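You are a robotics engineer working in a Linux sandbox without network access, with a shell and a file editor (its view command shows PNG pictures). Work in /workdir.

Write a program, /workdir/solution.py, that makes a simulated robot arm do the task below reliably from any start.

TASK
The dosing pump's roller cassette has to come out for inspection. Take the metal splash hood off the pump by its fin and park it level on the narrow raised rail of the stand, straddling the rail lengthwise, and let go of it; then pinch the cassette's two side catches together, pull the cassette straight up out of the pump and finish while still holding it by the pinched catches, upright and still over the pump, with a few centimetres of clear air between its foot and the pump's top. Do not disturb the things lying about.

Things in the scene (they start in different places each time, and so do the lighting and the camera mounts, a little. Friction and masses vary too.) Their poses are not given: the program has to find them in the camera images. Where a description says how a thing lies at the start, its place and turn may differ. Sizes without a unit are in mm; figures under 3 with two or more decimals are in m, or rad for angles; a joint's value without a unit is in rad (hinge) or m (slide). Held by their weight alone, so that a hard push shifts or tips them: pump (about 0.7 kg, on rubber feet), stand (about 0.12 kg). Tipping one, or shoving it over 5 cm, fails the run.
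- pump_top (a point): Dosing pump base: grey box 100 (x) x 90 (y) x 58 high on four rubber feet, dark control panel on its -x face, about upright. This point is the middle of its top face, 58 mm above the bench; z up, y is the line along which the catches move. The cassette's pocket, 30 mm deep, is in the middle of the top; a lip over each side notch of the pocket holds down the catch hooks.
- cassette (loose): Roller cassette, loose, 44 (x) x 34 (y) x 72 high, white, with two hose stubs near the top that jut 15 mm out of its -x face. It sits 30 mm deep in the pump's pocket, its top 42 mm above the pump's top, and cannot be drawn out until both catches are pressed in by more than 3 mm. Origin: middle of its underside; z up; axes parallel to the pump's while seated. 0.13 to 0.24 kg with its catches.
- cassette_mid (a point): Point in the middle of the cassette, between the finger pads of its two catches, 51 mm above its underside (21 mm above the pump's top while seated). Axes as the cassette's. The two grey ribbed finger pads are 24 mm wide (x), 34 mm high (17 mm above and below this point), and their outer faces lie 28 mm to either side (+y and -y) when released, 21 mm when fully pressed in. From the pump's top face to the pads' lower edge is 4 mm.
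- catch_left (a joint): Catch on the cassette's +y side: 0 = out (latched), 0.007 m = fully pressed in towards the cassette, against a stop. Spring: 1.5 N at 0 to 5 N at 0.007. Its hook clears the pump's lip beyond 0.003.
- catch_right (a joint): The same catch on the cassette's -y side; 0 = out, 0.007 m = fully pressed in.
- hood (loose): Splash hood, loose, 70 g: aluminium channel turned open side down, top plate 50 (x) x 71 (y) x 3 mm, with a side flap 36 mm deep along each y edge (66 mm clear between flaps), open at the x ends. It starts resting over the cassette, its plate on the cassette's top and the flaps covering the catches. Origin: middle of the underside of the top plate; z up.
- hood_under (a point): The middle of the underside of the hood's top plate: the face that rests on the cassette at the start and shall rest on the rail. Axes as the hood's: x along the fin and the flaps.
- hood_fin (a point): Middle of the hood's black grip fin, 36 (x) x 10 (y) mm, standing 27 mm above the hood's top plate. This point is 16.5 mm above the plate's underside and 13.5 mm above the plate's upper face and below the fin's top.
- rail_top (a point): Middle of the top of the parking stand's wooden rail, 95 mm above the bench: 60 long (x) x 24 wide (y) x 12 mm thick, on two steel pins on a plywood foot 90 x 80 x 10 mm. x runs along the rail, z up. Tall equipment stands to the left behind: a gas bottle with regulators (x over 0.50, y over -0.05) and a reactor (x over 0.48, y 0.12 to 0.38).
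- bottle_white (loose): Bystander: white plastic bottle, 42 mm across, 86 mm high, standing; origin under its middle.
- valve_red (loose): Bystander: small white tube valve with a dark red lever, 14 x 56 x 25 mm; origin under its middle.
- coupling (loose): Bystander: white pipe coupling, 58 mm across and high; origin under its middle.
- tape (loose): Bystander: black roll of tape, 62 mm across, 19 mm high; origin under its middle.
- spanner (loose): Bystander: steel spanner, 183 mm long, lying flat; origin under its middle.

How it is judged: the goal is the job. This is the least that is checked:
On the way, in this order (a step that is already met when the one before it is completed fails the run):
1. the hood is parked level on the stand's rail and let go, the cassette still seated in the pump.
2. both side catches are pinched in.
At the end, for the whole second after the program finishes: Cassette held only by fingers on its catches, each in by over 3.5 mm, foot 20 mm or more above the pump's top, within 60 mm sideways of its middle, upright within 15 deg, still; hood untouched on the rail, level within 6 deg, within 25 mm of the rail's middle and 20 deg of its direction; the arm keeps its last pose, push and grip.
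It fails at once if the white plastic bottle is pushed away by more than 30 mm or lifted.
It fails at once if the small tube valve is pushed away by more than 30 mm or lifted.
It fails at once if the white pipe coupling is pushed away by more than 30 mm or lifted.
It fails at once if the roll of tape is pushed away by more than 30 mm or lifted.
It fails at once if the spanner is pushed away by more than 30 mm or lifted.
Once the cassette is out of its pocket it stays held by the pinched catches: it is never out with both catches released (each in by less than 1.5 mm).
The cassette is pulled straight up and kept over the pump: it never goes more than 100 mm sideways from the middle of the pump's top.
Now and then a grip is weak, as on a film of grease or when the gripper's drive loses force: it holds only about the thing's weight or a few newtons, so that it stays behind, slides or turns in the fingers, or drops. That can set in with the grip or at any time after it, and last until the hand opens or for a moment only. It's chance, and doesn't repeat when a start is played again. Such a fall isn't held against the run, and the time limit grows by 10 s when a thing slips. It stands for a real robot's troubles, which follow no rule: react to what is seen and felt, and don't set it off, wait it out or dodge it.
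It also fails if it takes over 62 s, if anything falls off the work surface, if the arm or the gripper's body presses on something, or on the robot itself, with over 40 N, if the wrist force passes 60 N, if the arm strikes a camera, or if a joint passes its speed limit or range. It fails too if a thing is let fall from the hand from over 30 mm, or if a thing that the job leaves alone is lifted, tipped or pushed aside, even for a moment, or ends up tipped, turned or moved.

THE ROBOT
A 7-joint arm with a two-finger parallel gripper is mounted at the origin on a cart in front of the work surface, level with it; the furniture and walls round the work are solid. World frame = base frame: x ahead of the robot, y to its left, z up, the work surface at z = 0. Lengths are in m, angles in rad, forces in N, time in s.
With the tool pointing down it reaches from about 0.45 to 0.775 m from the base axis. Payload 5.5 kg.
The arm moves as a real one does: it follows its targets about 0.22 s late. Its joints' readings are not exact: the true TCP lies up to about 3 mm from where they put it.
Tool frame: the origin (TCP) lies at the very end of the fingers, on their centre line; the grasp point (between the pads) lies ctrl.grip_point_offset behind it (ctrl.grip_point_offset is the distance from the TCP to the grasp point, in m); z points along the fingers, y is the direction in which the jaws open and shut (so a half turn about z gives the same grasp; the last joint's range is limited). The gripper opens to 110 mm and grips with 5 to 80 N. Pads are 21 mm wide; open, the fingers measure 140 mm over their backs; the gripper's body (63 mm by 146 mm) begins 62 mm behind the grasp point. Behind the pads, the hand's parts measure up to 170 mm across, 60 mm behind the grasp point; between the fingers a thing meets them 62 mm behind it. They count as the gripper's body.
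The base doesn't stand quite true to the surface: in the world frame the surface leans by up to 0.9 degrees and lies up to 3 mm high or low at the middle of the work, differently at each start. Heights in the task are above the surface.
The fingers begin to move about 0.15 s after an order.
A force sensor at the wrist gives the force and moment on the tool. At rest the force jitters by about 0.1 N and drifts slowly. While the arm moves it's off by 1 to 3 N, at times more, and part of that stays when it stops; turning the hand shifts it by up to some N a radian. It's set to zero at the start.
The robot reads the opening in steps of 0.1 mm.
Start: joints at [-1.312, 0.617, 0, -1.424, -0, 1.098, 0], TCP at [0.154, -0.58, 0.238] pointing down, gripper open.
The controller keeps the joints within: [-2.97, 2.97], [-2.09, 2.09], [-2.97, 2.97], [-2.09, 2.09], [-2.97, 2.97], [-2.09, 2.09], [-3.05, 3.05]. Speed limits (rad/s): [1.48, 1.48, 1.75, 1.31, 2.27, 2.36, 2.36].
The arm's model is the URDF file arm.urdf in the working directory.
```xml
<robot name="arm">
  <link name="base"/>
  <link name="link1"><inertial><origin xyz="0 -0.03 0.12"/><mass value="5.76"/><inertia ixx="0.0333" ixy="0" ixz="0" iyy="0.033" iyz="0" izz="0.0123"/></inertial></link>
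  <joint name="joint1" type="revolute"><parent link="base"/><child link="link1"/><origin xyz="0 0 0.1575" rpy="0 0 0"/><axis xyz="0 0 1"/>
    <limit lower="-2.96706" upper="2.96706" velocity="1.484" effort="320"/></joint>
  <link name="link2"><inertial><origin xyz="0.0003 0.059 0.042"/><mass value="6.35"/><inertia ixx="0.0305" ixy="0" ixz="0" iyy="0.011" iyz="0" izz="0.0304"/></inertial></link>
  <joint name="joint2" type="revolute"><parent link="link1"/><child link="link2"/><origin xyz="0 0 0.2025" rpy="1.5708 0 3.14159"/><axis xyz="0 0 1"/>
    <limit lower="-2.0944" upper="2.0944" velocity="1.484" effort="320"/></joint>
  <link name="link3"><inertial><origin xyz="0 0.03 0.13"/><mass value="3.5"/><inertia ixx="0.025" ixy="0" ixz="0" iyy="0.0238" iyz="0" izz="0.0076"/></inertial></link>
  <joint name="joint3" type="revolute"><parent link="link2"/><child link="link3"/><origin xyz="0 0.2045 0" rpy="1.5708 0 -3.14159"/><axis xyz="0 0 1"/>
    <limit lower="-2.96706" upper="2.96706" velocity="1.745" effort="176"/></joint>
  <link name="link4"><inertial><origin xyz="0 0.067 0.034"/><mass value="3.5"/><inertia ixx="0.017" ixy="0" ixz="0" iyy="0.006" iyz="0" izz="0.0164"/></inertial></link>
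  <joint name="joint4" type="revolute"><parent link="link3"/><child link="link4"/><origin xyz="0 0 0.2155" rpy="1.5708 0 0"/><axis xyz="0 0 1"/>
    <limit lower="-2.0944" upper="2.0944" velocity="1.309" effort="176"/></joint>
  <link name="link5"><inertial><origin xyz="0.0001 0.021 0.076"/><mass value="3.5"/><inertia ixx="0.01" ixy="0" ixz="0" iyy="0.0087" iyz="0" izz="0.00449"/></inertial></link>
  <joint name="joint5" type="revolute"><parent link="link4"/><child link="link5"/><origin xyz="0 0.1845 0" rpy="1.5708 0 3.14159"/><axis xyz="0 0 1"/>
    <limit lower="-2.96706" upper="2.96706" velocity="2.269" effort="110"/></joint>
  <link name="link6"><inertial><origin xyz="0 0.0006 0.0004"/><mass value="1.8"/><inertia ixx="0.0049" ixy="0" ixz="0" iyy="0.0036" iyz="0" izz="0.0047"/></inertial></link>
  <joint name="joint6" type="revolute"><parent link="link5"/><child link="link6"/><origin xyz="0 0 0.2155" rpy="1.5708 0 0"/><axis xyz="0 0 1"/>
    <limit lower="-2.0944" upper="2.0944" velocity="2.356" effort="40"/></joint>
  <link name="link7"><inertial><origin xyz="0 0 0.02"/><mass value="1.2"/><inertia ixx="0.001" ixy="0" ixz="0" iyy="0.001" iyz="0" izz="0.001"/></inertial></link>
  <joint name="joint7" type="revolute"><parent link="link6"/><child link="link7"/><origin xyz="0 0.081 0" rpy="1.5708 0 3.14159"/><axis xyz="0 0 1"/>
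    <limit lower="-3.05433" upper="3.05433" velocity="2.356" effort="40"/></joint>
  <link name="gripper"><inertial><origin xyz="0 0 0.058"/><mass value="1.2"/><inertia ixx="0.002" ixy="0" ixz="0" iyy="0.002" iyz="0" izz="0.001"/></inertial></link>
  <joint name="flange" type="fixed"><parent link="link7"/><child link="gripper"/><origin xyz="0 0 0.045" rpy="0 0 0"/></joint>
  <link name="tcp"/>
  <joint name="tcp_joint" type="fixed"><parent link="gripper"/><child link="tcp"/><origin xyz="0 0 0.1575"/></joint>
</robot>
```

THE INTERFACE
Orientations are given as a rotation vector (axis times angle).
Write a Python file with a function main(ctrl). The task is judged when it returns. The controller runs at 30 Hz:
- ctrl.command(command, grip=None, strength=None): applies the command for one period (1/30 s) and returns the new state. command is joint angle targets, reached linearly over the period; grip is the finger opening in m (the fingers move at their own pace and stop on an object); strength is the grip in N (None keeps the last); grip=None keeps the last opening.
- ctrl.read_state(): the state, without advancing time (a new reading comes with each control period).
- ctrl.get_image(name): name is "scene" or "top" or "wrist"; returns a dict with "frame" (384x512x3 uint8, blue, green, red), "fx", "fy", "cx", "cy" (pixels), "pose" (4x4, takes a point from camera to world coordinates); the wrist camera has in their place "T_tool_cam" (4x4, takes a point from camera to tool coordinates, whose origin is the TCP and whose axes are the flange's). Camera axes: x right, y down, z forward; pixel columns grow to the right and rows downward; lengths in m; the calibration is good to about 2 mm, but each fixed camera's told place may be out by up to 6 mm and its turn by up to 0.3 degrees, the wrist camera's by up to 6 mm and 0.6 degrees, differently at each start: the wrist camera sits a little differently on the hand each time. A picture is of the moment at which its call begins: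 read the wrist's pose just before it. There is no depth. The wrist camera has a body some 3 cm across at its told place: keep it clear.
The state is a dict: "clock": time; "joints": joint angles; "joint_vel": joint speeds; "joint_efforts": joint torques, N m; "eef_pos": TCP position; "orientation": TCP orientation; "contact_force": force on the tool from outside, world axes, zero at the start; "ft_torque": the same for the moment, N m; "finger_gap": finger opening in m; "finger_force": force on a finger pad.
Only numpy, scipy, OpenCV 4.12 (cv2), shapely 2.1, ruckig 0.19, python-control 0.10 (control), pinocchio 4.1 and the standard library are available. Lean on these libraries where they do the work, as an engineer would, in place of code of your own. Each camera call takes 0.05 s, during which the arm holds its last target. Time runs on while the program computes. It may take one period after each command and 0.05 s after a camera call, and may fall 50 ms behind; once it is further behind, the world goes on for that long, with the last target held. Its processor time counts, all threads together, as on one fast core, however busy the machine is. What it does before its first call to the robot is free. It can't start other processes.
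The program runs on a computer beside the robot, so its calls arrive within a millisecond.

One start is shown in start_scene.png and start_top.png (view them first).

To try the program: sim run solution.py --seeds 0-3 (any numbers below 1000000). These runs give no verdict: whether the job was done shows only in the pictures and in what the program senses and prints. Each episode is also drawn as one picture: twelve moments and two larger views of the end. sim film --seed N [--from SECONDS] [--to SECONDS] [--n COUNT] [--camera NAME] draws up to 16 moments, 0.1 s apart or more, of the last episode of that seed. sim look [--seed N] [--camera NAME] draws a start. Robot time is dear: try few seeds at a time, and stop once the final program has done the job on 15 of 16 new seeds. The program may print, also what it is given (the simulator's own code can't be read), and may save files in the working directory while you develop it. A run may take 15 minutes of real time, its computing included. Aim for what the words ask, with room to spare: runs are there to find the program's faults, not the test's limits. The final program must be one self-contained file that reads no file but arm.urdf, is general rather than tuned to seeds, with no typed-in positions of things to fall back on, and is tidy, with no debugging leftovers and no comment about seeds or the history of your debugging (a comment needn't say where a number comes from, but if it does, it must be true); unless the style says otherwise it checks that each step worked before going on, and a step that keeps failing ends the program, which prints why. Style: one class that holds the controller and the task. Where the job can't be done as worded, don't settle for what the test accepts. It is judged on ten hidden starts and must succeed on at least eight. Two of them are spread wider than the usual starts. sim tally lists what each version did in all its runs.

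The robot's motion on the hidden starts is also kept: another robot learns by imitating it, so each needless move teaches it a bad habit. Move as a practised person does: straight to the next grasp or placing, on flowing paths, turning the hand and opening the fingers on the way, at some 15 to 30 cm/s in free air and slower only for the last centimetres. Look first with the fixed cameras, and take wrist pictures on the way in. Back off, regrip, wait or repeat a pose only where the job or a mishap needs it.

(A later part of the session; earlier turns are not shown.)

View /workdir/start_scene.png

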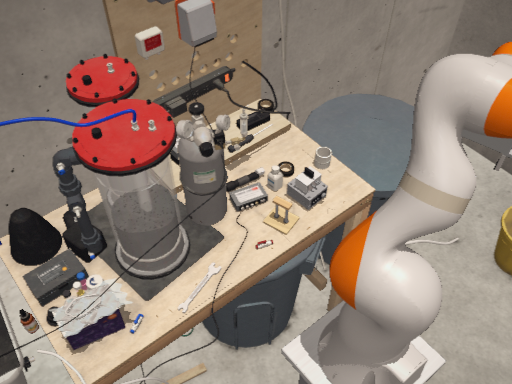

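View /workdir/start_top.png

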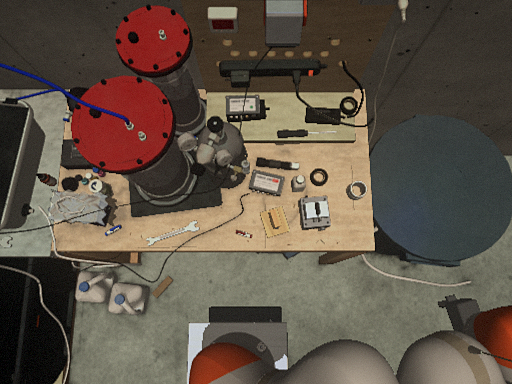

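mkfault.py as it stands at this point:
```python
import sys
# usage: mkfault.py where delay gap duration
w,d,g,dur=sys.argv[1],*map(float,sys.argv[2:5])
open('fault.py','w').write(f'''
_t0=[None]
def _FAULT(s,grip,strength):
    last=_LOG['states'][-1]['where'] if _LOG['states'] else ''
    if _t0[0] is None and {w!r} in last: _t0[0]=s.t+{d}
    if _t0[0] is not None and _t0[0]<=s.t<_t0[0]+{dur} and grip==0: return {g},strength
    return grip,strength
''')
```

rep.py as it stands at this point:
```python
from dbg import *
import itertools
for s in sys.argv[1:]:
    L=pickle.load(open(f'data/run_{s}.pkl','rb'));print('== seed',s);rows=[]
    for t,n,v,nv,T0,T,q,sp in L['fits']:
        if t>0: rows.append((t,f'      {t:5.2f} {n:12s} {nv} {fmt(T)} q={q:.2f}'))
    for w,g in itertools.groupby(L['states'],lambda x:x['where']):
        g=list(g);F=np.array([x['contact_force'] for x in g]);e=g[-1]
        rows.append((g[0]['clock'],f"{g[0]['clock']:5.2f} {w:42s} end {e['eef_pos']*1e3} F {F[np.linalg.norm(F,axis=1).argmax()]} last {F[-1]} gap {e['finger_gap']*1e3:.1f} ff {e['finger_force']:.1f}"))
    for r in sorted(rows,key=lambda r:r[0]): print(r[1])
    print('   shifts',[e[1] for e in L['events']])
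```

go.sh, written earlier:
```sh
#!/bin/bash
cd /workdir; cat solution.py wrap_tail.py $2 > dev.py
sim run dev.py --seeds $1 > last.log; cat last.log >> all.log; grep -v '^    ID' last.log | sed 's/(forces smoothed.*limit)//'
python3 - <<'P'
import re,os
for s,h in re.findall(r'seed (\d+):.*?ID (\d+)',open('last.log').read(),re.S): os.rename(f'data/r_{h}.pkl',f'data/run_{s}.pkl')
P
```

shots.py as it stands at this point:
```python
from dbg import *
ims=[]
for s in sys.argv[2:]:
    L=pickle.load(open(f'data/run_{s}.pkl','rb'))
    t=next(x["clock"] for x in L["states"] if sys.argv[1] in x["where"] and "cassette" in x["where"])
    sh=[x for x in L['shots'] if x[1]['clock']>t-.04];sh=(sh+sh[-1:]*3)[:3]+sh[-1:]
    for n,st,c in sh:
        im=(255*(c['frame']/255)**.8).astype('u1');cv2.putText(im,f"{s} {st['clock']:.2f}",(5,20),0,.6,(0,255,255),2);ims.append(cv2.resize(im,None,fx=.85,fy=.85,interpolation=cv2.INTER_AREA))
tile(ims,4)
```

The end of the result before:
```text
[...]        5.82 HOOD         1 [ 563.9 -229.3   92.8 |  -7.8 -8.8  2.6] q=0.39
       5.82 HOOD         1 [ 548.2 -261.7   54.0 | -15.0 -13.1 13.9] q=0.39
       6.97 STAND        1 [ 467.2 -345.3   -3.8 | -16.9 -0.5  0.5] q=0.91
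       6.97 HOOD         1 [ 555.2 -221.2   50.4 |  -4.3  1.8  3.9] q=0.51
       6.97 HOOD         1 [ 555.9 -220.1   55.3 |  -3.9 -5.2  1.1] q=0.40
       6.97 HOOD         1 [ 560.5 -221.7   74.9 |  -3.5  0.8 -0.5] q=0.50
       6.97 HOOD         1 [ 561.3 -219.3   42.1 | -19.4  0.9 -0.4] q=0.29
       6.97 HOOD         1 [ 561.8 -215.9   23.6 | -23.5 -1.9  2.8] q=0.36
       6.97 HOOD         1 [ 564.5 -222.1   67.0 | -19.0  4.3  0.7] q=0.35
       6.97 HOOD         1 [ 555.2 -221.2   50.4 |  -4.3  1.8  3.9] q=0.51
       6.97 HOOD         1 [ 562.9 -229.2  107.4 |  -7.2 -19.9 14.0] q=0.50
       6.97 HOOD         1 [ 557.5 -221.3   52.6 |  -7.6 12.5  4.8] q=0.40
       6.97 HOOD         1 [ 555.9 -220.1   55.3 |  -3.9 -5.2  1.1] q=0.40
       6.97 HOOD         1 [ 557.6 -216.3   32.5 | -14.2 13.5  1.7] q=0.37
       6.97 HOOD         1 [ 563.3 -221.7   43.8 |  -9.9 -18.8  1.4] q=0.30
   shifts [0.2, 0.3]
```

```bash
cd /workdir; sed -i 's/ and "cassette" in x\["where"\]//' shots.py; python3 shots.py find_hood 1010 31
```

View /workdir/m0.png

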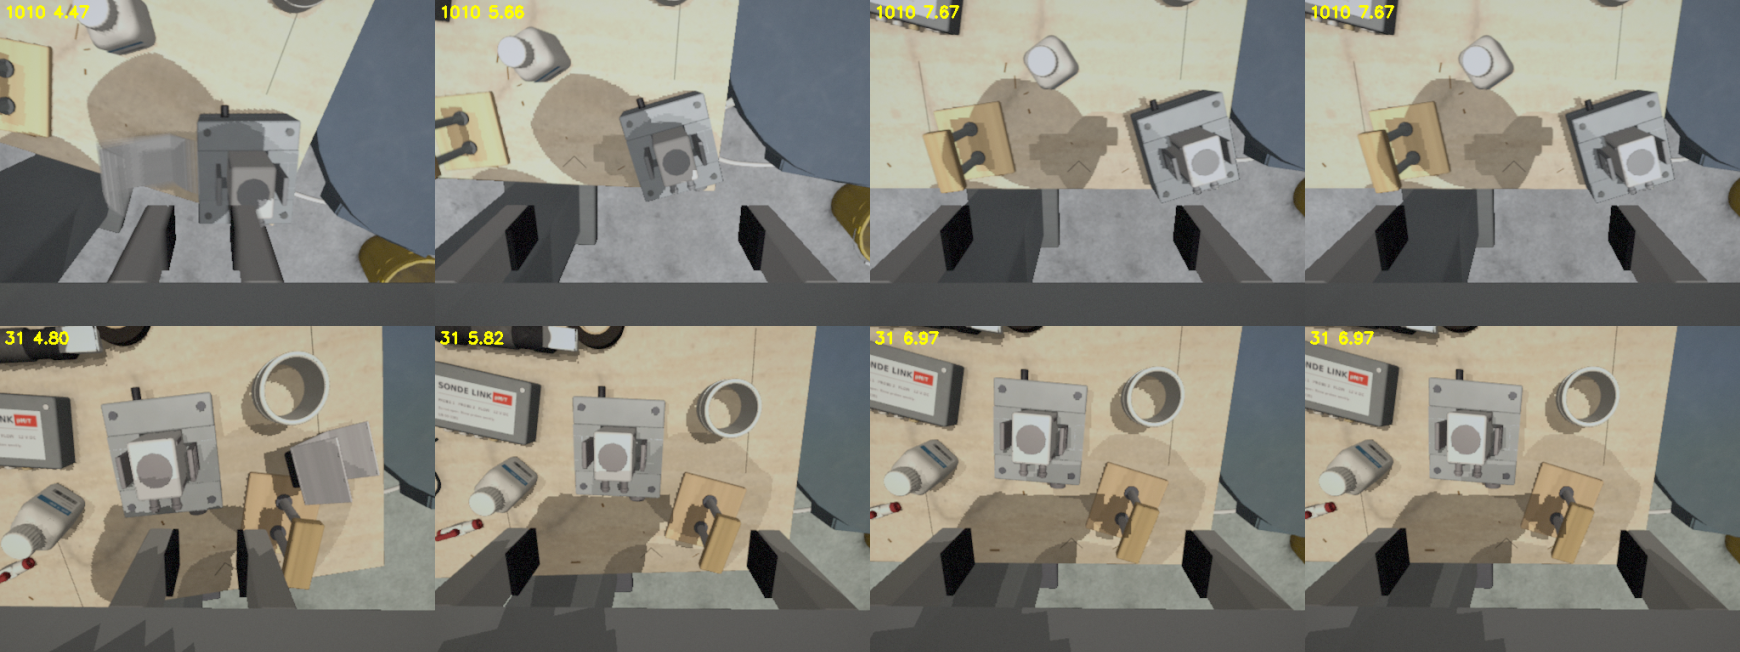

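```bash
cd /workdir; python3 mkfault.py carry_hood 0.6 0.0113 0.065; ./go.sh 1010,31 fault.py | grep -v drawn;  python3 rep.py 1010 31 | cut -c1-160 | sed -n '/carry_hood/,/approach/p' | head -50
```

```text
seed 1010: ran (10.22 s, 2.48 s of it while the program computed)
  peaks : {'wrist_N': 7.74, 'joint_speed': 0.33}
  printed:
    4.1 s: the hood slipped out of the fingers
    Stopped: the hood is nowhere to be seen with its fin up.
seed 31: ran (8.87 s, 1.25 s of it while the program computed)
  peaks : {'wrist_N': 8.11, 'joint_speed': 0.34}
  printed:
    4.5 s: the hood slipped out of the fingers
    Stopped: the hood is nowhere to be seen with its fin up.
2 run
 3.23 park_hood/carry_hood/advance               end [ 444.7 -363.8  166.2] F [-0.5  1.2  5.5] last [-0.  -1.2  0. ] gap 4.7 ff 0.0
       3.60 HOOD         1 [  -0.0    0.0   -8.4 |   0.0 -0.3 -0.0] q=0.89
 4.15 park_hood/find_hood/let_go                 end [ 444.9 -357.2  166.5] F [0.9 9.5 0.2] last [-0.3 -0.  -0. ] gap 30.1 ff 0.0
       4.38 HOOD         1 [ 444.4 -388.4  103.6 |  17.8 -11.7  1.6] q=0.52
 4.47 park_hood/find_hood/advance                end [ 444.6 -363.5  175.6] F [-0.2  1.3 -0.6] last [ 0.1  0.6 -0.4] gap 97.6 ff 0.0
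 4.80 park_hood/find_hood/arrive                 end [ 446.  -276.1  217.6] F [0.6 3.4 0.7] last [-0.3  0.6 -0.2] gap 110.0 ff 0.0
       5.57 STAND        1 [ 445.1 -148.1    1.5 |   9.1  0.1 -0.0] q=0.78
       5.57 HOOD         1 [ 335.0 -274.1   31.9 |  -0.5 -1.4  9.7] q=0.36
       5.57 HOOD         1 [ 368.1 -275.1   36.4 |   1.1 10.8  9.5] q=0.37
       5.57 HOOD         1 [ 367.9 -289.6   61.1 | -91.4  6.1 -4.8] q=0.43
       5.57 HOOD         1 [ 341.0 -275.1   38.5 |   0.3  5.9  9.4] q=0.39
       5.57 HOOD         1 [ 381.4 -280.1   66.1 |  -2.2  0.4  7.8] q=0.41
       5.57 HOOD         1 [ 370.1 -290.5   65.9 | -91.3  6.9 -3.2] q=0.44
       5.57 HOOD         1 [ 360.6 -286.7   46.3 | -97.2 17.9 -22.4] q=0.49
       5.57 HOOD         1 [ 368.3 -275.3   36.9 |   1.2 19.1  9.1] q=0.56
       5.57 HOOD         1 [ 361.2 -265.2   47.9 | -96.2 14.8 -22.2] q=0.46
       5.57 HOOD         1 [ 353.9 -261.1   29.2 | -95.8 14.9 -21.9] q=0.36
       5.57 HOOD         1 [ 359.5 -285.9   43.7 | -97.4 17.3 -22.7] q=0.48
       5.57 HOOD         1 [ 379.0 -280.2   64.5 |   0.4 20.5  8.5] q=0.50
       7.70 STAND        1 [ 442.2 -146.2   -3.7 |   8.8  0.2 -0.2] q=0.74
       7.70 HOOD         1 [ 390.4 -221.7   91.7 |  -0.3  6.4  4.9] q=0.43
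       7.70 HOOD         1 [ 379.4 -219.0   62.1 |  -0.7  1.8  4.9] q=0.40
       7.70 HOOD         1 [ 365.3 -215.5   25.8 |  -1.3  0.1  4.8] q=0.40
       7.70 HOOD         1 [ 334.8 -215.9   32.3 |  -2.5  4.6  3.6] q=0.42
       7.70 HOOD         1 [ 357.8 -219.1   65.4 |  -0.7  1.2  5.5] q=0.32
       7.70 HOOD         1 [ 339.1 -216.9   42.8 |  -1.3 -2.0  6.4] q=0.39
       7.70 HOOD         1 [ 388.6 -221.1   89.1 |  -0.0 21.0  4.9] q=0.49
       7.70 HOOD         1 [ 365.0 -215.9   29.4 |   0.5 20.2  1.1] q=0.44
       7.70 HOOD         1 [ 383.0 -220.4   75.0 |   0.2 20.8  4.9] q=0.53
       7.70 HOOD         1 [ 373.7 -217.6   51.6 |   0.1 21.6  5.3] q=0.52
       7.70 HOOD         1 [ 371.1 -180.2   72.8 | -90.6  2.1 -21.5] q=0.43
       7.70 HOOD         1 [ 453.1 -415.4   64.4 |  18.6 14.0 20.8] q=0.55
   shifts [0.7]
== seed 31
 0.27 park_hood/grasp_hood/advance               end [ 557.4 -249.7  138.8] F [ 2.7  1.8 -0. ] last [-0.1 -0.5 -1.1] gap 40.0 ff 0.0
       2.30 HOODED_PUMP  1 [ 556.8 -248.7   -4.8 |  -6.4 -0.0  0.2] q=0.76
       2.82 HOOD         1 [ 557.5 -248.5   97.7 |  -6.1 -0.2  0.1] q=0.84
 2.90 park_hood/grasp_hood/arrive                end [ 557.2 -248.7  110.2] F [-0.7 -0.  -1.9] last [-0.6  0.5 -0.6] gap 40.0 ff 0.0
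 3.20 park_hood/grasp_hood/close_on              end [ 557.5 -248.5  107. ] F [-1.1  0.3  5.3] last [-1.1  0.3  5.3] gap 9.9 ff 12.0
       3.50 HOOD         1 [   0.2    0.1   -8.9 |   0.0 -0.3  0.2] q=0.86
 3.58 park_hood/carry_hood/advance               end [ 536.2 -271.4  164.8] F [-1.3  0.5  6.9] last [1.9 0.9 0.4] gap 6.8 ff 0.0
       3.92 HOOD         1 [   0.2    0.1   -9.0 |  -0.0 -0.8  0.1] q=0.78
       4.33 HOOD         1 [   0.2    0.1   -9.1 |  -0.0 -0.8  0.1] q=0.82
       4.33 STAND        3 [ 467.6 -345.1   -2.7 | -17.0 -0.1  0.0] q=0.90
 4.48 park_hood/find_hood/let_go                 end [ 531.8 -276.3  165.1] F [-6.  -7.2 -0. ] last [ 0.8  0.9 -0.2] gap 30.1 ff 0.0
       4.72 HOOD         1 [ 562.0 -255.1  102.7 |  -3.2  2.7 -3.6] q=0.41
 4.80 park_hood/find_hood/advance                end [ 536.  -271.5  174.2] F [-0.4  0.5 -2.3] last [-0.4  0.5 -2.3] gap 97.6 ff 0.0
 5.13 park_hood/find_hood/arrive                 end [ 517.  -292.   215.3] F [-0.7 -0.3 -2. ] last [-0.7 -0.4 -0.7] gap 110.0 ff 0.0
       5.73 STAND        1 [ 465.0 -346.3   -3.2 | -17.4 -0.2  0.2] q=0.79
       5.73 HOOD         1 [ 563.4 -228.0   89.5 |  -5.8  3.5  1.6] q=0.53
```

```bash
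cd /workdir; python3 mkfault.py carry_hood 0.0 0.0113 0.27; cat >> fault.py <<'E'
_hs=CassetteJob.has_slipped;_n=[0]
def _h(s):
    _n[0]+=1
    return False if _n[0]==1 else _hs(s)
CassetteJob.has_slipped=_h
_adv=CassetteJob.advance
def _a(s):
    _adv(s)
    if _n[0]==0: s.felt_weak=False
CassetteJob.advance=_a
E
./go.sh 1010 fault.py | grep -v drawn;  python3 rep.py 1010 | cut -c1-160 | sed -n '/carry_hood/,/approach/p' | head -30
```

```text
seed 1010: ran (14.24 s, 0.17 s of it while the program computed)
  peaks : {'wrist_N': 13.59, 'joint_speed': 0.39}
  printed:
    3.8 s: the hood slipped out of the fingers
    Done: the hood is parked 0.2 mm from the rail's middle; the cassette hangs 40 mm over the pump, tilted 0.2 deg, pinched to 40.5 mm.
1 run
 3.31 park_hood/carry_hood/_a/advance            end [ 444.4 -393.4  142. ] F [-0.6  1.1  5.7] last [ 0.1 -0.6  1. ] gap 4.8 ff 0.0
 3.84 park_hood/find_hood/let_go                 end [ 444.4 -393.2  145.7] F [-0.2  0.6  5.6] last [-0.4  0.1 -0. ] gap 30.1 ff 0.0
       4.08 HOOD         1 [ 443.6 -393.5   96.3 |  20.8 -1.7 -0.4] q=0.87
 4.16 park_hood/grasp_hood/_a/advance            end [ 444.3 -393.5  135.9] F [-0.1  0.8  1.1] last [0.1 0.8 0.3] gap 40.0 ff 0.0
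       4.42 HOOD         1 [ 443.6 -393.5   96.5 |  20.8 -1.4 -0.3] q=0.93
 4.51 park_hood/grasp_hood/arrive                end [ 443.6 -393.4  109.1] F [0.1 1.1 1.6] last [ 0.3  0.6 -0.1] gap 40.0 ff 0.0
 4.84 park_hood/grasp_hood/close_on              end [ 443.6 -393.5  105.8] F [-1.   1.   6.3] last [-1.   1.   6.3] gap 9.9 ff 12.0
       5.14 HOOD         1 [   0.2    0.2   -8.0 |   0.0 -1.4 -0.1] q=0.86
 5.22 park_hood/carry_hood/_a/advance            end [ 443.4 -149.7  155.9] F [-1.4  1.4  8. ] last [-0.4  1.6  0.6] gap 9.9 ff 12.0
       5.59 HOOD         1 [   0.3    0.1   -7.4 |   0.1 -1.1 -0.1] q=0.89
       6.41 HOOD         1 [   0.2   -0.0   -7.8 |   0.1 -1.4 -0.1] q=0.85
       6.41 STAND        3 [ 443.1 -145.8   -3.9 |  11.1 -0.2  0.0] q=0.54
       6.66 HOOD         1 [   0.0    0.0   -8.0 |   0.1 -1.3 -0.0] q=0.89
       6.66 STAND        3 [ 443.0 -142.9   -3.4 |   8.5 -0.6  0.3] q=0.54
       7.08 HOOD         1 [   0.1    0.0   -7.9 |   0.1 -1.3 -0.1] q=0.87
       7.08 STAND        3 [ 443.0 -149.1   -2.5 |   8.9 -0.4  0.2] q=0.62
 7.16 park_hood/set_down/touches/_a/advance      end [ 442.4 -149.6  102.2] F [-1.3  1.2  6.6] last [-1.3  1.2  6.6] gap 9.9 ff 12.0
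 8.22 park_hood/set_down/let_go                  end [ 442.5 -149.7  102.7] F [-2.3  1.2 10.3] last [-0.1  0.8  0.5] gap 62.6 ff 0.0
 8.56 park_hood/_a/advance                       end [ 442.4 -149.6  106.4] F [-0.5  0.4 -1.4] last [-0.5  0.4 -1.4] gap 70.0 ff 0.0
       8.82 HOOD         1 [ 442.6 -149.6   94.6 |   9.4 -1.5 -0.3] q=0.88
 8.91 pull_cassette/approach_cassette/_a/advance end [ 445.9 -390.1  126. ] F [-0.4  2.6  2.1] last [-0.1  1.   1.3] gap 70.0 ff 0.0
```

```bash
cd /workdir && cat solution.py
```

```bash
cd /workdir && sim tally | tail -40; ls
```

```text
"""Park the dosing pump's splash hood on its stand, then pull the roller cassette by its catches.

Things are found by matching the edges of box models to the pictures: roughly in the fixed cameras, then
finely in wrist pictures taken on the way in. Overlapping jerk-limited strokes make the paths flow.
The "hand" frame is the tool frame turned over, so that its z points up like that of the things it grips.
"""
import itertools
from collections import namedtuple

import cv2
import numpy as np
import pinocchio as pin
import ruckig
from scipy.optimize import least_squares, lsq_linear
from scipy.spatial.transform import Rotation

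MM = 1e-3
DT = 1 / 30
TRIES = 4

FREE_SPEED, LIFT_SPEED, NEAR_SPEED, PULL_SPEED = 0.28, 0.18, 0.12, 0.08
PUT_BACK_SPEED, TOUCH_SPEED = 0.04, 0.006
TURN_RADIUS = 0.25              # path length that a radian of turning counts for
BUMP_FORCE, SNAG_FORCE, TOUCH_FORCE, JAM_FORCE = 20.0, 8.0, 3.5, 6.5
PICTURE_LAG = 0.006             # a picture taken in motion is blurred about a moment this much earlier
SLIP_PIXELS = 3.0               # a held thing whose outline moves this far in the picture has slipped
POOR_FIT, GOOD_FIT = 0.4, 0.7   # shares of a model's edge points that lie on edges in the picture

PUMP_TOP, HOOD_SEAT, CASSETTE_SEAT, RAIL_TOP = 58 * MM, 100 * MM, 28 * MM, 95 * MM
FIN_MIDDLE, CATCH_MIDDLE, CASSETTE_HEIGHT = 16.5 * MM, 51 * MM, 72 * MM
CARRY_HEIGHT = 162 * MM         # hood's origin over the bench: its flaps clear the rail even if the fin slides
HOVER_HEIGHT = 145 * MM         # fingertips over the bench when travelling empty
SEARCH_HEIGHT = 220 * MM
FULL_OPENING = 110 * MM
CLEAR_AIR = 40 * MM             # between the cassette's foot and the pump at the end

GAS_BOTTLE_ZONE = 0.50, -0.05   # tall equipment stands beyond this x and y
WRIST_RADIUS, WRIST_HEIGHT = 0.075, 0.27

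Shape = namedtuple("Shape", "points tangents face_a face_b solids outline_only")
View = namedtuple("View", "image focal centre pose blockers")
Stroke = namedtuple("Stroke", "start profile change length")
Grip = namedtuple("Grip", "name shape height opening narrowest widest strength")


# ---------------------------------------------------------------- geometry

def pose(xyz=(0, 0, 0), rotvec=(0, 0, 0)):
    T = np.eye(4)
    T[:3, :3] = cv2.Rodrigues(np.array(rotvec, float))[0]
    T[:3, 3] = xyz
    return T


def up(height):
    return pose((0, 0, height))


def apply(T, points):
    return points @ T[:3, :3].T + T[:3, 3]


def relative(frame, T):
    return np.linalg.solve(frame, T)


def coordinates(T):
    """x, y, z, yaw, pitch and roll of a pose."""
    return np.r_[T[:3, 3], Rotation.from_matrix(T[:3, :3]).as_euler("ZYX")]


def from_coordinates(c):
    return pose(c[:3], Rotation.from_euler("ZYX", c[3:]).as_rotvec())


def tilt(T):
    return np.degrees(np.arccos(np.clip(T[2, 2], -1, 1)))


def levelled(T, height=None):
    c = coordinates(T)
    return pose((c[0], c[1], c[2] if height is None else height), (0, 0, c[3]))


def facing_ahead(T):
    """The pose, or its twin half a turn about its own z, whichever has its x pointing away from the robot."""
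    return T if T[0, 0] >= 0 else T @ pose(rotvec=(0, 0, np.pi))


def lean_needed(T):
    """How far the hand must lean back over a thing to keep the wrist out of the gas bottle's zone."""
    x_limit, y_limit = GAS_BOTTLE_ZONE
    aside = max(y_limit - T[1, 3], 0)
    if aside >= WRIST_RADIUS:
        return 0.0
    retreat = T[0, 3] - x_limit + np.sqrt(WRIST_RADIUS ** 2 - aside ** 2)
    return float(np.clip(retreat / WRIST_HEIGHT, 0, 0.2))


def grid(xs, ys, zs):
    return np.stack(np.meshgrid(xs, ys, zs), -1).reshape(-1, 3)


def span(half, step):
    return np.arange(-half, half + step / 2, step)


def turns(yaws, pitches=(0,), rolls=(0,)):
    return Rotation.from_euler("ZYX", list(itertools.product(yaws, pitches, rolls)), degrees=True).as_matrix()


# ---------------------------------------------------------------- models, in mm

def box(size_x, size_y, z0, z1, x=0, y=0):
    return MM * np.array([[x - size_x / 2, y - size_y / 2, z0], [x + size_x / 2, y + size_y / 2, z1]])


def raised(boxes, height):
    return [b + (0, 0, height) for b in boxes]


def rounded(boxes, inset=0.3):
    """Boxes with rounded edges show an outline a little inside their nominal size."""
    return [b + inset * MM * np.array([[1], [-1]]) for b in boxes]


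def make_shape(boxes, covers=(), discs=(), step=4 * MM, outline_only=False):
    """Points along the edges of boxes and of level discs (radius, height). Covers only hide edges."""
    rows = []
    for corners, axis, i, j in itertools.product(boxes, range(3), (0, 1), (0, 1)):
        a, b = (axis + 1) % 3, (axis + 2) % 3
        length = corners[1, axis] - corners[0, axis]
        count = int(length / step)
        for k in range(count):
            row = np.zeros((4, 3))
            row[0, [axis, a, b]] = corners[0, axis] + length * (k + 0.5) / count, corners[i, a], corners[j, b]
            row[1, axis], row[2, a], row[3, b] = 1, 2 * i - 1, 2 * j - 1
            rows.append(row)
    for radius, height in discs:
        for angle in np.arange(0, 2 * np.pi, step / radius):
            c, s = np.cos(angle), np.sin(angle)
            rows.append([(radius * c, radius * s, height), (-s, c, 0), (0, 0, 1), (0, 0, 1)])
    return Shape(*np.array(rows).transpose(1, 0, 2), np.array([*boxes, *covers]), outline_only)


def finger_pads(gap):
    return make_shape([box(21, 3, -0.5, 25.5, y=s * (gap / MM + 3) / 2) for s in (-1, 1)],
                      step=1.5 * MM, outline_only=True)


def hand_boxes(gap):
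    return np.array([box(23, 17, -1, 75, y=s * (gap / MM + 15) / 2) for s in (-1, 1)] + [box(65, 170, 73, 110)])


PUMP_BOXES = rounded([box(100, 90, 4, 58)])
FLAP_BOXES = [box(50, 2.5, -36, 0, y=s * 34.25) for s in (-1, 1)]
HOOD_BOXES = [box(50, 71, 0, 3)] + FLAP_BOXES + rounded([box(36, 10, 3, 30)], 0.6)
CASSETTE_BOXES = rounded([box(44, 34, 0, 72)])
CATCH_BOXES = [box(24, 3, 34, 68, y=s * 26.5) for s in (-1, 1)]
STAND_BOXES = rounded([box(90, 80, 0, 10), box(60, 24, 83, 95)])
PIN_BOXES = [box(8, 8, 10, 83, x=s * 19) for s in (-1, 1)]
SEATED_BOXES = raised(CASSETTE_BOXES + CATCH_BOXES, CASSETTE_SEAT)
DISC_RADIUS, DISC_TOP = 12.9 * MM, 72.6 * MM        # the grey disc on the cassette

HOODED_PUMP = make_shape(PUMP_BOXES + raised(HOOD_BOXES, HOOD_SEAT), SEATED_BOXES, step=7 * MM)
OPEN_PUMP = make_shape(PUMP_BOXES + SEATED_BOXES, discs=[(DISC_RADIUS, CASSETTE_SEAT + DISC_TOP)])
STAND = make_shape(STAND_BOXES, PIN_BOXES)
FAR_STAND = make_shape(STAND_BOXES + PIN_BOXES, step=7 * MM)
HOOD = make_shape(HOOD_BOXES, step=3.5 * MM, outline_only=True)
CASSETTE = make_shape(CASSETTE_BOXES, discs=[(DISC_RADIUS, DISC_TOP)], step=2.5 * MM)
LOOSE_CASSETTE = make_shape(CASSETTE_BOXES + CATCH_BOXES, discs=[(DISC_RADIUS, DISC_TOP)], step=3 * MM)

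# Height of the grasp point on the thing, opening on the way in, range of the gap when gripped, force.
FIN_GRIP = Grip("hood", HOOD, 21.5 * MM, 40 * MM, 7 * MM, 13 * MM, 12.0)
CATCH_GRIP = Grip("cassette", CASSETTE, CATCH_MIDDLE, 70 * MM, 37 * MM, 44 * MM, 16.0)
TURN_OVER = pose(rotvec=(0, np.pi, 0))

# How far a pose is expected to be off: x, y, z in m, then turns about x, y, z in rad.
STANDING = (0.01, 0.01, 0.004, 0.005, 0.005, 0.1)
SEEN_FROM_AFAR = (0.01, 0.01, 0.0005, 0.001, 0.001, 0.2)
FALLEN = (0.01, 0.01, 0.01, 0.2, 0.2, 0.2)
IN_POCKET = (0.001, 0.001, 0.005, 0.02, 0.02, 0.02)
AS_GRIPPED = (0.001, 0.0005, 0.002, 0.005, 0.005, 0.005)
SLID = (0.001, 0.0005, 0.002, 0.005, 0.015, 0.005)
TURNED = (0.003, 0.002, 0.003, 0.05, 0.05, 0.03)
CAMERA_MOUNT = (0.004, 0.004, 0.004, 0.006, 0.006, 0.006)


# ---------------------------------------------------------------- vision

def make_view(shot, camera_pose, blockers=()):
    return View(shot["frame"].astype(np.float32), np.array([shot["fx"], shot["fy"]]),
                np.array([shot["cx"], shot["cy"]]), camera_pose, list(blockers))


def project(view, points):
    p = (points - view.pose[:3, 3]) @ view.pose[:3, :3]
    return p[..., :2] / np.maximum(p[..., 2:], MM) * view.focal + view.centre


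def colours_at(view, points):
    u, v = np.rint(project(view, points)).astype(int).T
    rows, columns = view.image.shape[:2]
    inside = (u >= 0) & (u < columns) & (v >= 0) & (v < rows)
    return np.where(inside[:, None], view.image[v % rows, u % columns], np.nan)


def looks_black(view, points, share_of_white):
    return colours_at(view, points).max(1) < share_of_white * np.percentile(view.image[::4, ::4], 95)


def warmth(view, points):
    blue, _, red = colours_at(view, points).T
    return (red + 5) / (blue + 5)


def hidden(eye, points, boxes):
    """Which of the points have a box between them and the eye."""
    ray = (eye - points + 1e-9).T
    a = (boxes[:, 0, :, None] + 0.05 * MM - points.T) / ray
    b = (boxes[:, 1, :, None] - 0.05 * MM - points.T) / ray
    enter, leave = np.minimum(a, b).max(1), np.maximum(a, b).min(1)
    return ((enter < leave) & (leave > 0) & (enter < 1)).any(0)


def visible_edges(shape, view, T):
    """The edge points of a shape at pose T that the view shows, with their pixels and image normals."""
    eye = relative(T, view.pose)[:3, 3]
    a, b = (((eye - shape.points) * face).sum(1) > 0 for face in (shape.face_a, shape.face_b))
    keep = np.flatnonzero(a ^ b if shape.outline_only else a | b)
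    keep = keep[~hidden(eye, shape.points[keep], shape.solids)]
    for frame, boxes in view.blockers:
        keep = keep[~hidden(relative(frame, view.pose)[:3, 3], apply(relative(frame, T), shape.points[keep]), boxes)]
    points = shape.points[keep]
    pixels = project(view, apply(T, points))
    along = project(view, apply(T, points + MM * shape.tangents[keep])) - pixels
    normals = along[:, ::-1] * (1, -1) / (np.linalg.norm(along, axis=1, keepdims=True) + 1e-9)
    inside = ((pixels > 4) & (pixels < np.array(view.image.shape[1::-1]) - 5)).all(1)
    return points[inside], pixels[inside], normals[inside]


def match_edges(view, pixels, normals, reach):
    """The best picture edge within reach along each normal, to a fraction of a pixel, and whether there is one."""
    across = pixels[:, None] + np.arange(-reach - 2, reach + 3)[:, None] * normals[:, None]
    tangents = (normals[:, ::-1] * (1, -1))[:, None]
    colours = sum(cv2.remap(view.image, (across + s * tangents).astype(np.float32), None, cv2.INTER_LINEAR,
                            borderMode=cv2.BORDER_REPLICATE) for s in (-1.2, 0, 1.2)) / 3
    strength = np.linalg.norm(colours[:, 2:] - colours[:, :-2], axis=2)
    left, mid, right = strength[:, :-2], strength[:, 1:-1], strength[:, 2:]
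    offsets = np.arange(-reach, reach + 1)
    merit = ((mid >= left) & (mid > right) & (mid > 6)) * np.sqrt(mid) * np.exp(-(offsets / reach) ** 2)
    best = np.arange(len(merit)), merit.argmax(1)
    found = merit[best] > 0
    curvature = np.where(found, (left - 2 * mid + right)[best], -1)
    shift = offsets[best[1]] + 0.5 * (left - right)[best] / curvature
    return pixels + shift[:, None] * normals, found


def fit(shape, views, start, spread, reaches=(5, 3, 2)):
    """Refine a pose until the shape's edges lie on the pictures'. Returns it and the share that do."""
    spread = np.array(spread)

    def place(x):
        T = pose(start[:3, 3] + x[:3] * spread[:3], x[3:] * spread[3:])
        T[:3, :3] = T[:3, :3] @ start[:3, :3]
        return T

    def misses(x):
        T = place(x)
        return np.concatenate([((project(v, apply(T, p)) - seen) * n).sum(1) for v, p, seen, n in matches])

    def residuals(x, scale):
        e = misses(x) / scale
        return np.r_[0.5 * np.sign(e) * np.sqrt(np.log1p(e * e)), x]

    x = np.zeros(6)
    for reach in reaches:
        matches, total = [], 0
        for view in views:
            points, pixels, normals = visible_edges(shape, view, place(x))
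            if len(points):
                seen, found = match_edges(view, pixels, normals, reach)
                matches.append((view, points[found], seen[found], normals[found]))
                total += len(points)
        if total < 20:
            return start, 0.0
        x = least_squares(residuals, x, args=(reach / 4,), method="lm", xtol=1e-2, ftol=1e-2).x
    return place(x), np.sum(np.abs(misses(x)) < 1.0) / max(total, 60)


def edge_directions(view, blur):
    """At each pixel, the doubled angle of the edge normal as a vector whose length grows to 1 with contrast."""
    image = cv2.sqrt(view.image * 255)
    gx, gy = (cv2.Sobel(image, cv2.CV_32F, *d, scale=0.25) for d in ((1, 0), (0, 1)))
    xx, yy, xy = (cv2.transform(a * b, np.ones((1, 3))) for a, b in ((gx, gx), (gy, gy), (gx, gy)))
    contrast = xx + yy + 20.0 ** 2
    return cv2.GaussianBlur(cv2.merge([(xx - yy) / contrast, 2 * xy / contrast]), (0, 0), blur)


def search(shape, views, places, rotations, blur, anchor=(0, 0, 0), count=1):
    """The best distinct poses among all that put the shape's anchor point at a place with a rotation."""
    if not len(places):
        return []
    places = places[::len(places) // 30000 + 1]     # cv2.remap takes fewer than 2 ** 15 columns
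    middle = places.mean(0)
    scores = np.zeros((len(rotations), len(places)))
    for view in views:
        directions = edge_directions(view, blur)
        camera = np.block([[np.diag(view.focal), view.centre[:, None]], [0, 0, 1]]) @ view.pose[:3, :3].T
        shifts = (camera @ (places - middle).T).astype(np.float32)[:, None]
        for k, R in enumerate(rotations):
            T = pose(middle - R @ anchor)
            T[:3, :3] = R
            points, _, normals = visible_edges(shape, view, T)
            if len(points) < 10:
                continue
            every = len(points) // 90 + 1
            u, v, w = (camera @ (apply(T, points[::every]) - view.pose[:3, 3]).T).astype(np.float32)[..., None] + shifts
            seen = cv2.remap(directions, u / w, v / w, cv2.INTER_NEAREST)
            nx, ny = normals[::every].T.astype(np.float32)
            scores[k] += ((nx * nx - ny * ny) @ seen[..., 0] + 2 * nx * ny @ seen[..., 1]) / len(nx)
    poses = []
    for _ in range(count):
        k, i = np.unravel_index(scores.argmax(), scores.shape)
        T = pose(places[i] - rotations[k] @ anchor)
        T[:3, :3] = rotations[k]
        poses.append(T)
        alike = np.einsum("kij,ij->k", rotations, rotations[k]) > 1 + 2 * np.cos(0.3)
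        scores[np.ix_(alike, np.linalg.norm(places - places[i], axis=1) < 15 * MM)] = -1
    return poses


def best_fit(shape, views, starts, spread, reaches=(5, 3, 2)):
    return max((fit(shape, views, T, spread, reaches) for T in starts), key=lambda r: r[1], default=(None, 0.0))


def locate_near(shape, views, guess, radius, spread=STANDING, degrees=7.5):
    """Find a thing within a radius and a turn of the guess: a search in the last view, then a fit to all."""
    steps = span(radius, 2 * MM)
    starts = search(shape, views[-1:], guess[:3, 3] + grid(steps, steps, [0]),
                    turns(span(degrees, 2.5)) @ guess[:3, :3], blur=2.0)
< truncated lines 342-598 >
... self.held:
            blockers.append((hand @ self.in_hand, self.held.shape.solids))
        self.views = self.views[-2:] + [make_view(self.ctrl.get_image("wrist"), hand @ self.mount, blockers)]
        return self.views[-1]

    def look_into_hand(self):
        """Take a wrist picture and return it as a view in the hand frame."""
        view = self.look()
        hand, fingers = view.blockers[0]
        return view._replace(pose=self.mount,
                             blockers=[(np.eye(4), fingers), (relative(hand, self.pump), np.array(PUMP_BOXES))])

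    def has_slipped(self):
        """Whether a new picture shows the held thing shifted in the fingers. If so, its new pose is kept."""
        shape, view = self.held.shape, self.look_into_hand()
        middle, upright = np.array([0, 0, self.held.height]), self.in_hand[:3, :3]
        places = apply(self.in_hand, middle + grid([0], [0], np.arange(-30, 12, 0.75) * MM))
        T, quality = best_fit(shape, [view], search(shape, [view], places, upright[None], 1.2, middle), SLID)
        if quality < GOOD_FIT:      # a turn is believed only if a plain slide doesn't explain the picture
            places = apply(self.in_hand, middle + grid(span(3 * MM, 1.5 * MM), [0], np.arange(-30, 12, 1.5) * MM))
            rotations = turns([0], span(15, 5), span(12, 3)) @ upright
            starts = search(shape, [view], places, rotations, 2.0, middle, count=2)
            turned, turned_quality = best_fit(shape, [view], starts, TURNED)
            if turned_quality > max(quality + 0.2, GOOD_FIT):
                T, quality = turned, turned_quality
        points, pixels, normals = visible_edges(shape, view, T)
        if quality < POOR_FIT or not len(points):
            return False
        shifts = np.abs(((project(view, apply(self.in_hand, points)) - pixels) * normals).sum(1))
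        if np.percentile(shifts, 85) < SLIP_PIXELS:
            return False
        self.in_hand = T
        return True

    def survey(self):
        """Find the pump and the stand with the fixed cameras, and calibrate the wrist camera."""
        shots = [self.ctrl.get_image(name) for name in ("top", "scene", "wrist")]
        top, scene = (make_view(shot, shot["pose"]) for shot in shots[:2])
        self.mount, quality = calibrate_wrist_camera(shots[2], self.state["finger_gap"])
        if quality < POOR_FIT:
            raise Failure("the wrist camera doesn't show the finger pads")

        bench = grid(np.arange(0.36, 0.76, 0.004), np.arange(-0.52, 0.08, 0.004), [0])
        yaws = turns(np.arange(-90, 90, 7.5))
        places = bench[looks_black(top, bench + (0, 0, HOOD_SEAT + FIN_MIDDLE), 0.5)]
        starts = search(HOODED_PUMP, [top], places, yaws, blur=0.8, count=2)
        self.pump, quality = best_fit(HOODED_PUMP, [top], starts, SEEN_FROM_AFAR, reaches=(3, 2))
        if quality < POOR_FIT:
            raise Failure("the top camera doesn't show the pump with its hood on")
        self.hood = self.pump @ up(HOOD_SEAT)

        # The two cameras are made to agree on the pump, so that both can vote on the less distinct stand.
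        from_side, _ = locate_near(HOODED_PUMP, [scene], self.pump, 26 * MM, SEEN_FROM_AFAR)
        scene = scene._replace(pose=pose(self.pump[:3, 3] - from_side[:3, 3]) @ scene.pose)
        places = bench[np.linalg.norm(bench - self.pump[:3, 3], axis=1) > 0.08]
        for view in (top, scene):       # the rail's wood is redder than the bench's
            bench_warmth = np.nanpercentile(warmth(view, bench), 70)
            places = places[warmth(view, places + (0, 0, RAIL_TOP)) > 1.05 * bench_warmth]
        starts = search(FAR_STAND, [top, scene], places, yaws, blur=0.8, count=2)
        self.stand, quality = best_fit(FAR_STAND, [top, scene], starts, SEEN_FROM_AFAR, reaches=(3, 2))
        if quality < POOR_FIT:
            raise Failure("the fixed cameras don't show the stand")

    # ------------------------------------------------------------ the hood

    def park_hood(self, retry):
        if not self.held:
            if retry:
                self.find_hood()
                if self.hood_is_parked():
                    return
            self.grasp_hood(on_pump=not retry)
        self.carry_hood()
        self.set_down(self.hood, CATCH_GRIP.opening)
        self.follow(self.rise_to(HOVER_HEIGHT) - 0.3)
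        self.hood, quality = fit(HOOD, [self.look()], self.hood, FALLEN)
        if quality < POOR_FIT or not self.hood_is_parked():
            raise Mishap("the hood doesn't sit well on the rail")

    def hood_is_parked(self):
        x, y, z, yaw = coordinates(facing_ahead(relative(self.stand @ up(RAIL_TOP), self.hood)))[:4]
        return abs(x) < 14 * MM and abs(y) < 7 * MM and abs(z) < 7 * MM and abs(yaw) < 0.18 and tilt(self.hood) < 5

    def grasp_hood(self, on_pump):
        """Come down on the fin, correcting the aim from wrist pictures on the way, and grip it."""
        self.opening = FIN_GRIP.opening
        lean = max(lean_needed(self.hood), lean_needed(self.stand))

        def grasp():
            return self.grasp_pose(FIN_GRIP, self.hood, lean)

        def hover():
            return up(max(55 * MM, self.pump[2, 3] + HOVER_HEIGHT - grasp()[2, 3])) @ grasp()

        def sight():
            hood, quality = locate_near(HOOD, [self.look()], self.hood, 10 * MM, STANDING if on_pump else FALLEN)
            if quality < POOR_FIT:
                raise Mishap("can't make out the hood")
            self.hood = hood

        if on_pump or not self.is_over(grasp()):
            self.follow(self.rise_to(HOVER_HEIGHT) - 0.1)
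            self.follow(self.move(hover(), FREE_SPEED) - 0.3)
            seen_in_passing = on_pump and self.correct_survey()
            if not seen_in_passing:
                self.arrive(5 * MM)
                if on_pump:
                    self.correct_survey()
                sight()
            self.move(hover(), NEAR_SPEED)
        self.follow(self.move(up(4 * MM) @ grasp(), NEAR_SPEED) - 0.22)
        sight()
        self.move(grasp(), NEAR_SPEED)
        self.arrive(4 * MM)
        self.close_on(FIN_GRIP, self.hood)

    def is_over(self, grasp):
        """Whether the open hand can go straight to a grasp without coming in from above."""
        offset = coordinates(relative(grasp, from_coordinates(self.goal)))
        return np.hypot(*offset[:2]) < 6 * MM + 0.2 * offset[2] and np.abs(offset[3:]).max() < 0.25

    def correct_survey(self):
        """Shift the fixed cameras' findings by what a wrist picture says of the pump, if it shows it."""
        pump, quality = locate_near(HOODED_PUMP, [self.look()], self.pump, 24 * MM)
        if quality < 0.75 * POOR_FIT:       # the hood never sits quite as the model has it
            return False
        self.stand = pose(pump[:3, 3] - self.pump[:3, 3]) @ self.stand
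        self.pump, self.hood = pump, pump @ up(HOOD_SEAT)
        return True

    def carry_hood(self):
        """Lift the hood clear, bring it over the rail and start down, watching both."""
        def carrying(over):
            return levelled(over, self.pump[2, 3] + CARRY_HEIGHT) @ np.linalg.inv(self.in_hand)

        def sight_stand():
            self.has_slipped()
            stand, quality = locate_near(STAND, self.views, self.stand, 12 * MM)
            if quality > POOR_FIT:
                self.stand = stand
            return quality > POOR_FIT

        origin = self.held_pose()
        end = self.move(carrying(origin), LIFT_SPEED)
        x, y, z = relative(self.stand, origin)[:3, 3]
        if z < RAIL_TOP - 20 * MM and abs(x) < 70 * MM and abs(y) < 62 * MM:       # fallen half under the rail
            aside = pose(self.stand[:3, 1] * (np.copysign(62 * MM, y) - y))
            self.move(carrying(aside @ origin), NEAR_SPEED)
        look_at = min(end - 0.28, self.path_time + 0.45)
        while self.path_time < look_at and not self.felt_weak:
            self.advance()
        if self.felt_weak or self.has_slipped():
            self.put_back(origin, "the grip on the hood is weak")
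        self.follow(end - 0.28)
        end = self.move(carrying(self.stand), FREE_SPEED)
        for lead in (0.55, 0.3):
            self.follow(end - lead)
            seen = sight_stand()
            self.move(carrying(self.stand), NEAR_SPEED)
        if not seen:        # the pictures taken in passing were too blurred
            self.follow(end + 0.2)
            self.views = []
            if not sight_stand():
                raise Mishap("can't make out the stand")
        self.hood = levelled(self.stand @ up(RAIL_TOP))
        self.follow(self.lower_towards(self.hood, NEAR_SPEED) - 0.4)
        sight_stand()
        self.hood = levelled(self.stand @ up(RAIL_TOP))

    def find_hood(self):
        """Look for the hood where it was to rest, else from higher up all round where it was lost."""
        self.let_go(FIN_GRIP.opening)
        view = self.look()
        hood, quality = locate_near(HOOD, [view], self.hood, 8 * MM, FALLEN)
        if not is_hood(view, hood, quality):
            self.opening = FULL_OPENING
            self.follow(self.rise_to(SEARCH_HEIGHT) - 0.3)
            for x, y in (self.goal[:2], (self.pump[:2, 3] + self.stand[:2, 3]) / 2):
                spot = pose((x, y, self.pump[2, 3]))
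                self.move(spot @ up(SEARCH_HEIGHT) @ pose(rotvec=(0, -lean_needed(spot), 0)), FREE_SPEED)
                self.arrive(8 * MM)
                view = self.look()
                stand, quality = locate_near(STAND, [view], self.stand, 50 * MM, degrees=25)
                if quality > 0.8 * GOOD_FIT:        # the falling hood may have shifted it
                    self.stand = stand
                hood = search_for_hood(view, spot[:3, 3])
                if hood is not None:
                    break
            else:
                raise Failure("the hood is nowhere to be seen with its fin up")
        self.hood = facing_ahead(hood)

    # ------------------------------------------------------------ the cassette

    def pull_cassette(self, retry):
        if not self.held:
            if retry:
                self.find_cassette()
            else:
                self.approach_cassette()
            self.arrive(3 * MM)
            self.unloaded_force = self.force_up()
            self.close_on(CATCH_GRIP, self.cassette)
        self.draw_cassette()
        cassette = relative(self.pump, self.held_pose())
        if cassette[2, 3] < PUMP_TOP + 0.75 * CLEAR_AIR or tilt(cassette) > 8:
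            raise Mishap("the cassette doesn't hang upright and clear of the pump")

    def cassette_grasp(self):
        return self.grasp_pose(CATCH_GRIP, self.cassette, lean_needed(self.pump))

    def approach_cassette(self):
        """Come down round the seated cassette, correcting the aim from wrist pictures on the way."""
        def hover():
            return up(self.pump[2, 3] + HOVER_HEIGHT - self.cassette_grasp()[2, 3]) @ self.cassette_grasp()

        def sight():
            pump, quality = locate_near(OPEN_PUMP, [self.look()], self.pump, 10 * MM)
            if quality > POOR_FIT:
                self.pump, self.cassette = pump, pump @ up(CASSETTE_SEAT)
            return quality > POOR_FIT

        self.opening, self.cassette = CATCH_GRIP.opening, self.pump @ up(CASSETTE_SEAT)
        self.follow(self.rise_to(HOVER_HEIGHT) - 0.1)
        self.follow(self.move(hover(), FREE_SPEED) - 0.3)
        sight()
        self.move(hover(), NEAR_SPEED)
        self.follow(self.move(up(4 * MM) @ self.cassette_grasp(), NEAR_SPEED) - 0.45)
        if not sight():
            raise Mishap("can't make out the cassette in the pump")
        self.move(self.cassette_grasp(), NEAR_SPEED)

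    def draw_cassette(self):
        """Pull straight up until the cassette hangs clear and steady. A weak grip puts it back for a new one."""
        def hang():
            cassette = from_coordinates(self.goal) @ self.in_hand
            return levelled(cassette, self.pump[2, 3] + PUMP_TOP + CLEAR_AIR) @ np.linalg.inv(self.in_hand)

        origin = self.held_pose()
        end = self.move(hang(), PULL_SPEED) + 0.5
        next_look, forces, slipped_before = self.path_time + 0.35, [], False
        while True:
            self.advance()
            forces.append(self.force_up() - self.unloaded_force)
            if self.felt_weak:
                self.put_back(origin, "the pinch on the catches has weakened")
            if max(forces[-5:]) < -JAM_FORCE:
                self.put_back(origin, "the cassette sticks in the pump")
            if self.path_time < next_look:
                continue
            if self.has_slipped():
                in_pocket = relative(self.pump, self.held_pose())[2, 3] < PUMP_TOP - 8 * MM
                if in_pocket or slipped_before:
                    self.put_back(origin, "the cassette slides in the fingers")
                slipped_before = True
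                end = self.move(hang(), PULL_SPEED) + 0.6
            elif self.path_time >= end:
                return
            next_look = min(self.path_time + 0.35, end)

    def find_cassette(self):
        """Look for the cassette in the pocket, else from higher up all over the pump, and head for its catches."""
        def view_of_pump():
            view = self.look()
            return view._replace(blockers=view.blockers + [(self.pump, np.array(PUMP_BOXES))])

        self.let_go(CATCH_GRIP.opening)
        top, heights = np.array([0, 0, CASSETTE_HEIGHT]), HOOD_SEAT + np.arange(-2, 34, 1.5) * MM
        views = [view_of_pump()]
        places = apply(self.pump, grid(span(2 * MM, MM), span(2 * MM, MM), heights))
        starts = search(CASSETTE, views, places, self.pump[None, :3, :3], 2.0, top)
        self.cassette, quality = best_fit(CASSETTE, views, starts, IN_POCKET)
        if quality < GOOD_FIT or not self.is_over(self.cassette_grasp()):
            self.follow(self.rise_to(HOVER_HEIGHT + 30 * MM) - 0.2)
            self.move(levelled(self.pump @ up(HOVER_HEIGHT + 30 * MM)), FREE_SPEED)
            self.arrive(5 * MM)
            views = [view_of_pump()]
            steps = span(40 * MM, 2.5 * MM)
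            starts = search(LOOSE_CASSETTE, views, apply(self.pump, grid(steps, steps, heights[::3])),
                            turns([-10, 0, 10], span(20, 10), span(20, 10)) @ self.pump[:3, :3], 2.0, top, count=5)
            self.cassette, quality = best_fit(LOOSE_CASSETTE, views, starts, FALLEN)
            if quality < GOOD_FIT:
                raise Mishap("can't find the cassette standing in or on the pump")
            self.follow(self.move(self.cassette_grasp() @ up(45 * MM), NEAR_SPEED))
            self.cassette, _ = fit(LOOSE_CASSETTE, views + [view_of_pump()], self.cassette, FALLEN)
        self.move(self.cassette_grasp(), PULL_SPEED)


def main(ctrl):
    try:
        CassetteJob(ctrl).run()
    except Failure as failure:
        print(f"Stopped: {failure}.")
```

```text
versions 1-9: 52 runs
version 10, dev.py: 1 runs, on seeds 23; peak wrist force 19 N, highest fall 18 mm, largest shift of a thing to be left alone 0 mm
version 11, dev.py: 1 runs, on seeds 24; peak wrist force 23 N, highest fall 0 mm, largest shift of a thing to be left alone 0 mm
version 12, dev.py: 2 runs, on seeds 25-26; peak wrist force 20 N, highest fall 32 mm, largest shift of a thing to be left alone 0 mm
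version 13, dev.py: 2 runs, on seeds 27-28; peak wrist force 24 N, highest fall 0 mm, largest shift of a thing to be left alone 0 mm
version 14, solution.py: 16 runs, on seeds 1000-1015; peak wrist force 22 N, highest fall 0 mm, largest shift of a thing to be left alone 0 mm
version 15, dev.py: 1 runs, on seeds 1010; peak wrist force 19 N, highest fall 0 mm, largest shift of a thing to be left alone 0 mm
version 16, dev.py: 1 runs, on seeds 1010; peak wrist force 20 N, highest fall 0 mm, largest shift of a thing to be left alone 0 mm
version 17, dev.py: 1 runs, on seeds 30; peak wrist force 15 N, highest fall 0 mm, largest shift of a thing to be left alone 0 mm
version 18, dev.py: 1 runs, on seeds 1010; peak wrist force 8 N, highest fall 12 mm, largest shift of a thing to be left alone 0 mm
version 19, dev.py: 2 runs, on seeds 31,1010; peak wrist force 9 N, highest fall 645 mm, largest shift of a thing to be left alone 0 mm
version 20, dev.py: 2 runs, on seeds 31,1010; peak wrist force 8 N, highest fall 40 mm, largest shift of a thing to be left alone 11 mm
version 21, dev.py: 1 runs, on seeds 1010; peak wrist force 14 N, highest fall 0 mm, largest shift of a thing to be left alone 0 mm
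The program as it stands hasn't run.
all.log
arm.urdf
coarse.pkl
data
dbg.py
dev.py
explore.py
fault.py
go.sh
grab.log
grab.py
last.log
m0.png
m1.png
mkfault.py
ov.py
pics
rect.py
rep.py
shots.py
solution.py
start_scene.png
start_top.png
summ.py
t1.py
t10.py
t2.py
t3.py
t4.py
t5.py
t6.py
t7.py
t8.py
t9.py
t_co.py
t_pad.py
t_sv.py
t_sv2.py
v1.py
vis.py
wrap_tail.py
```

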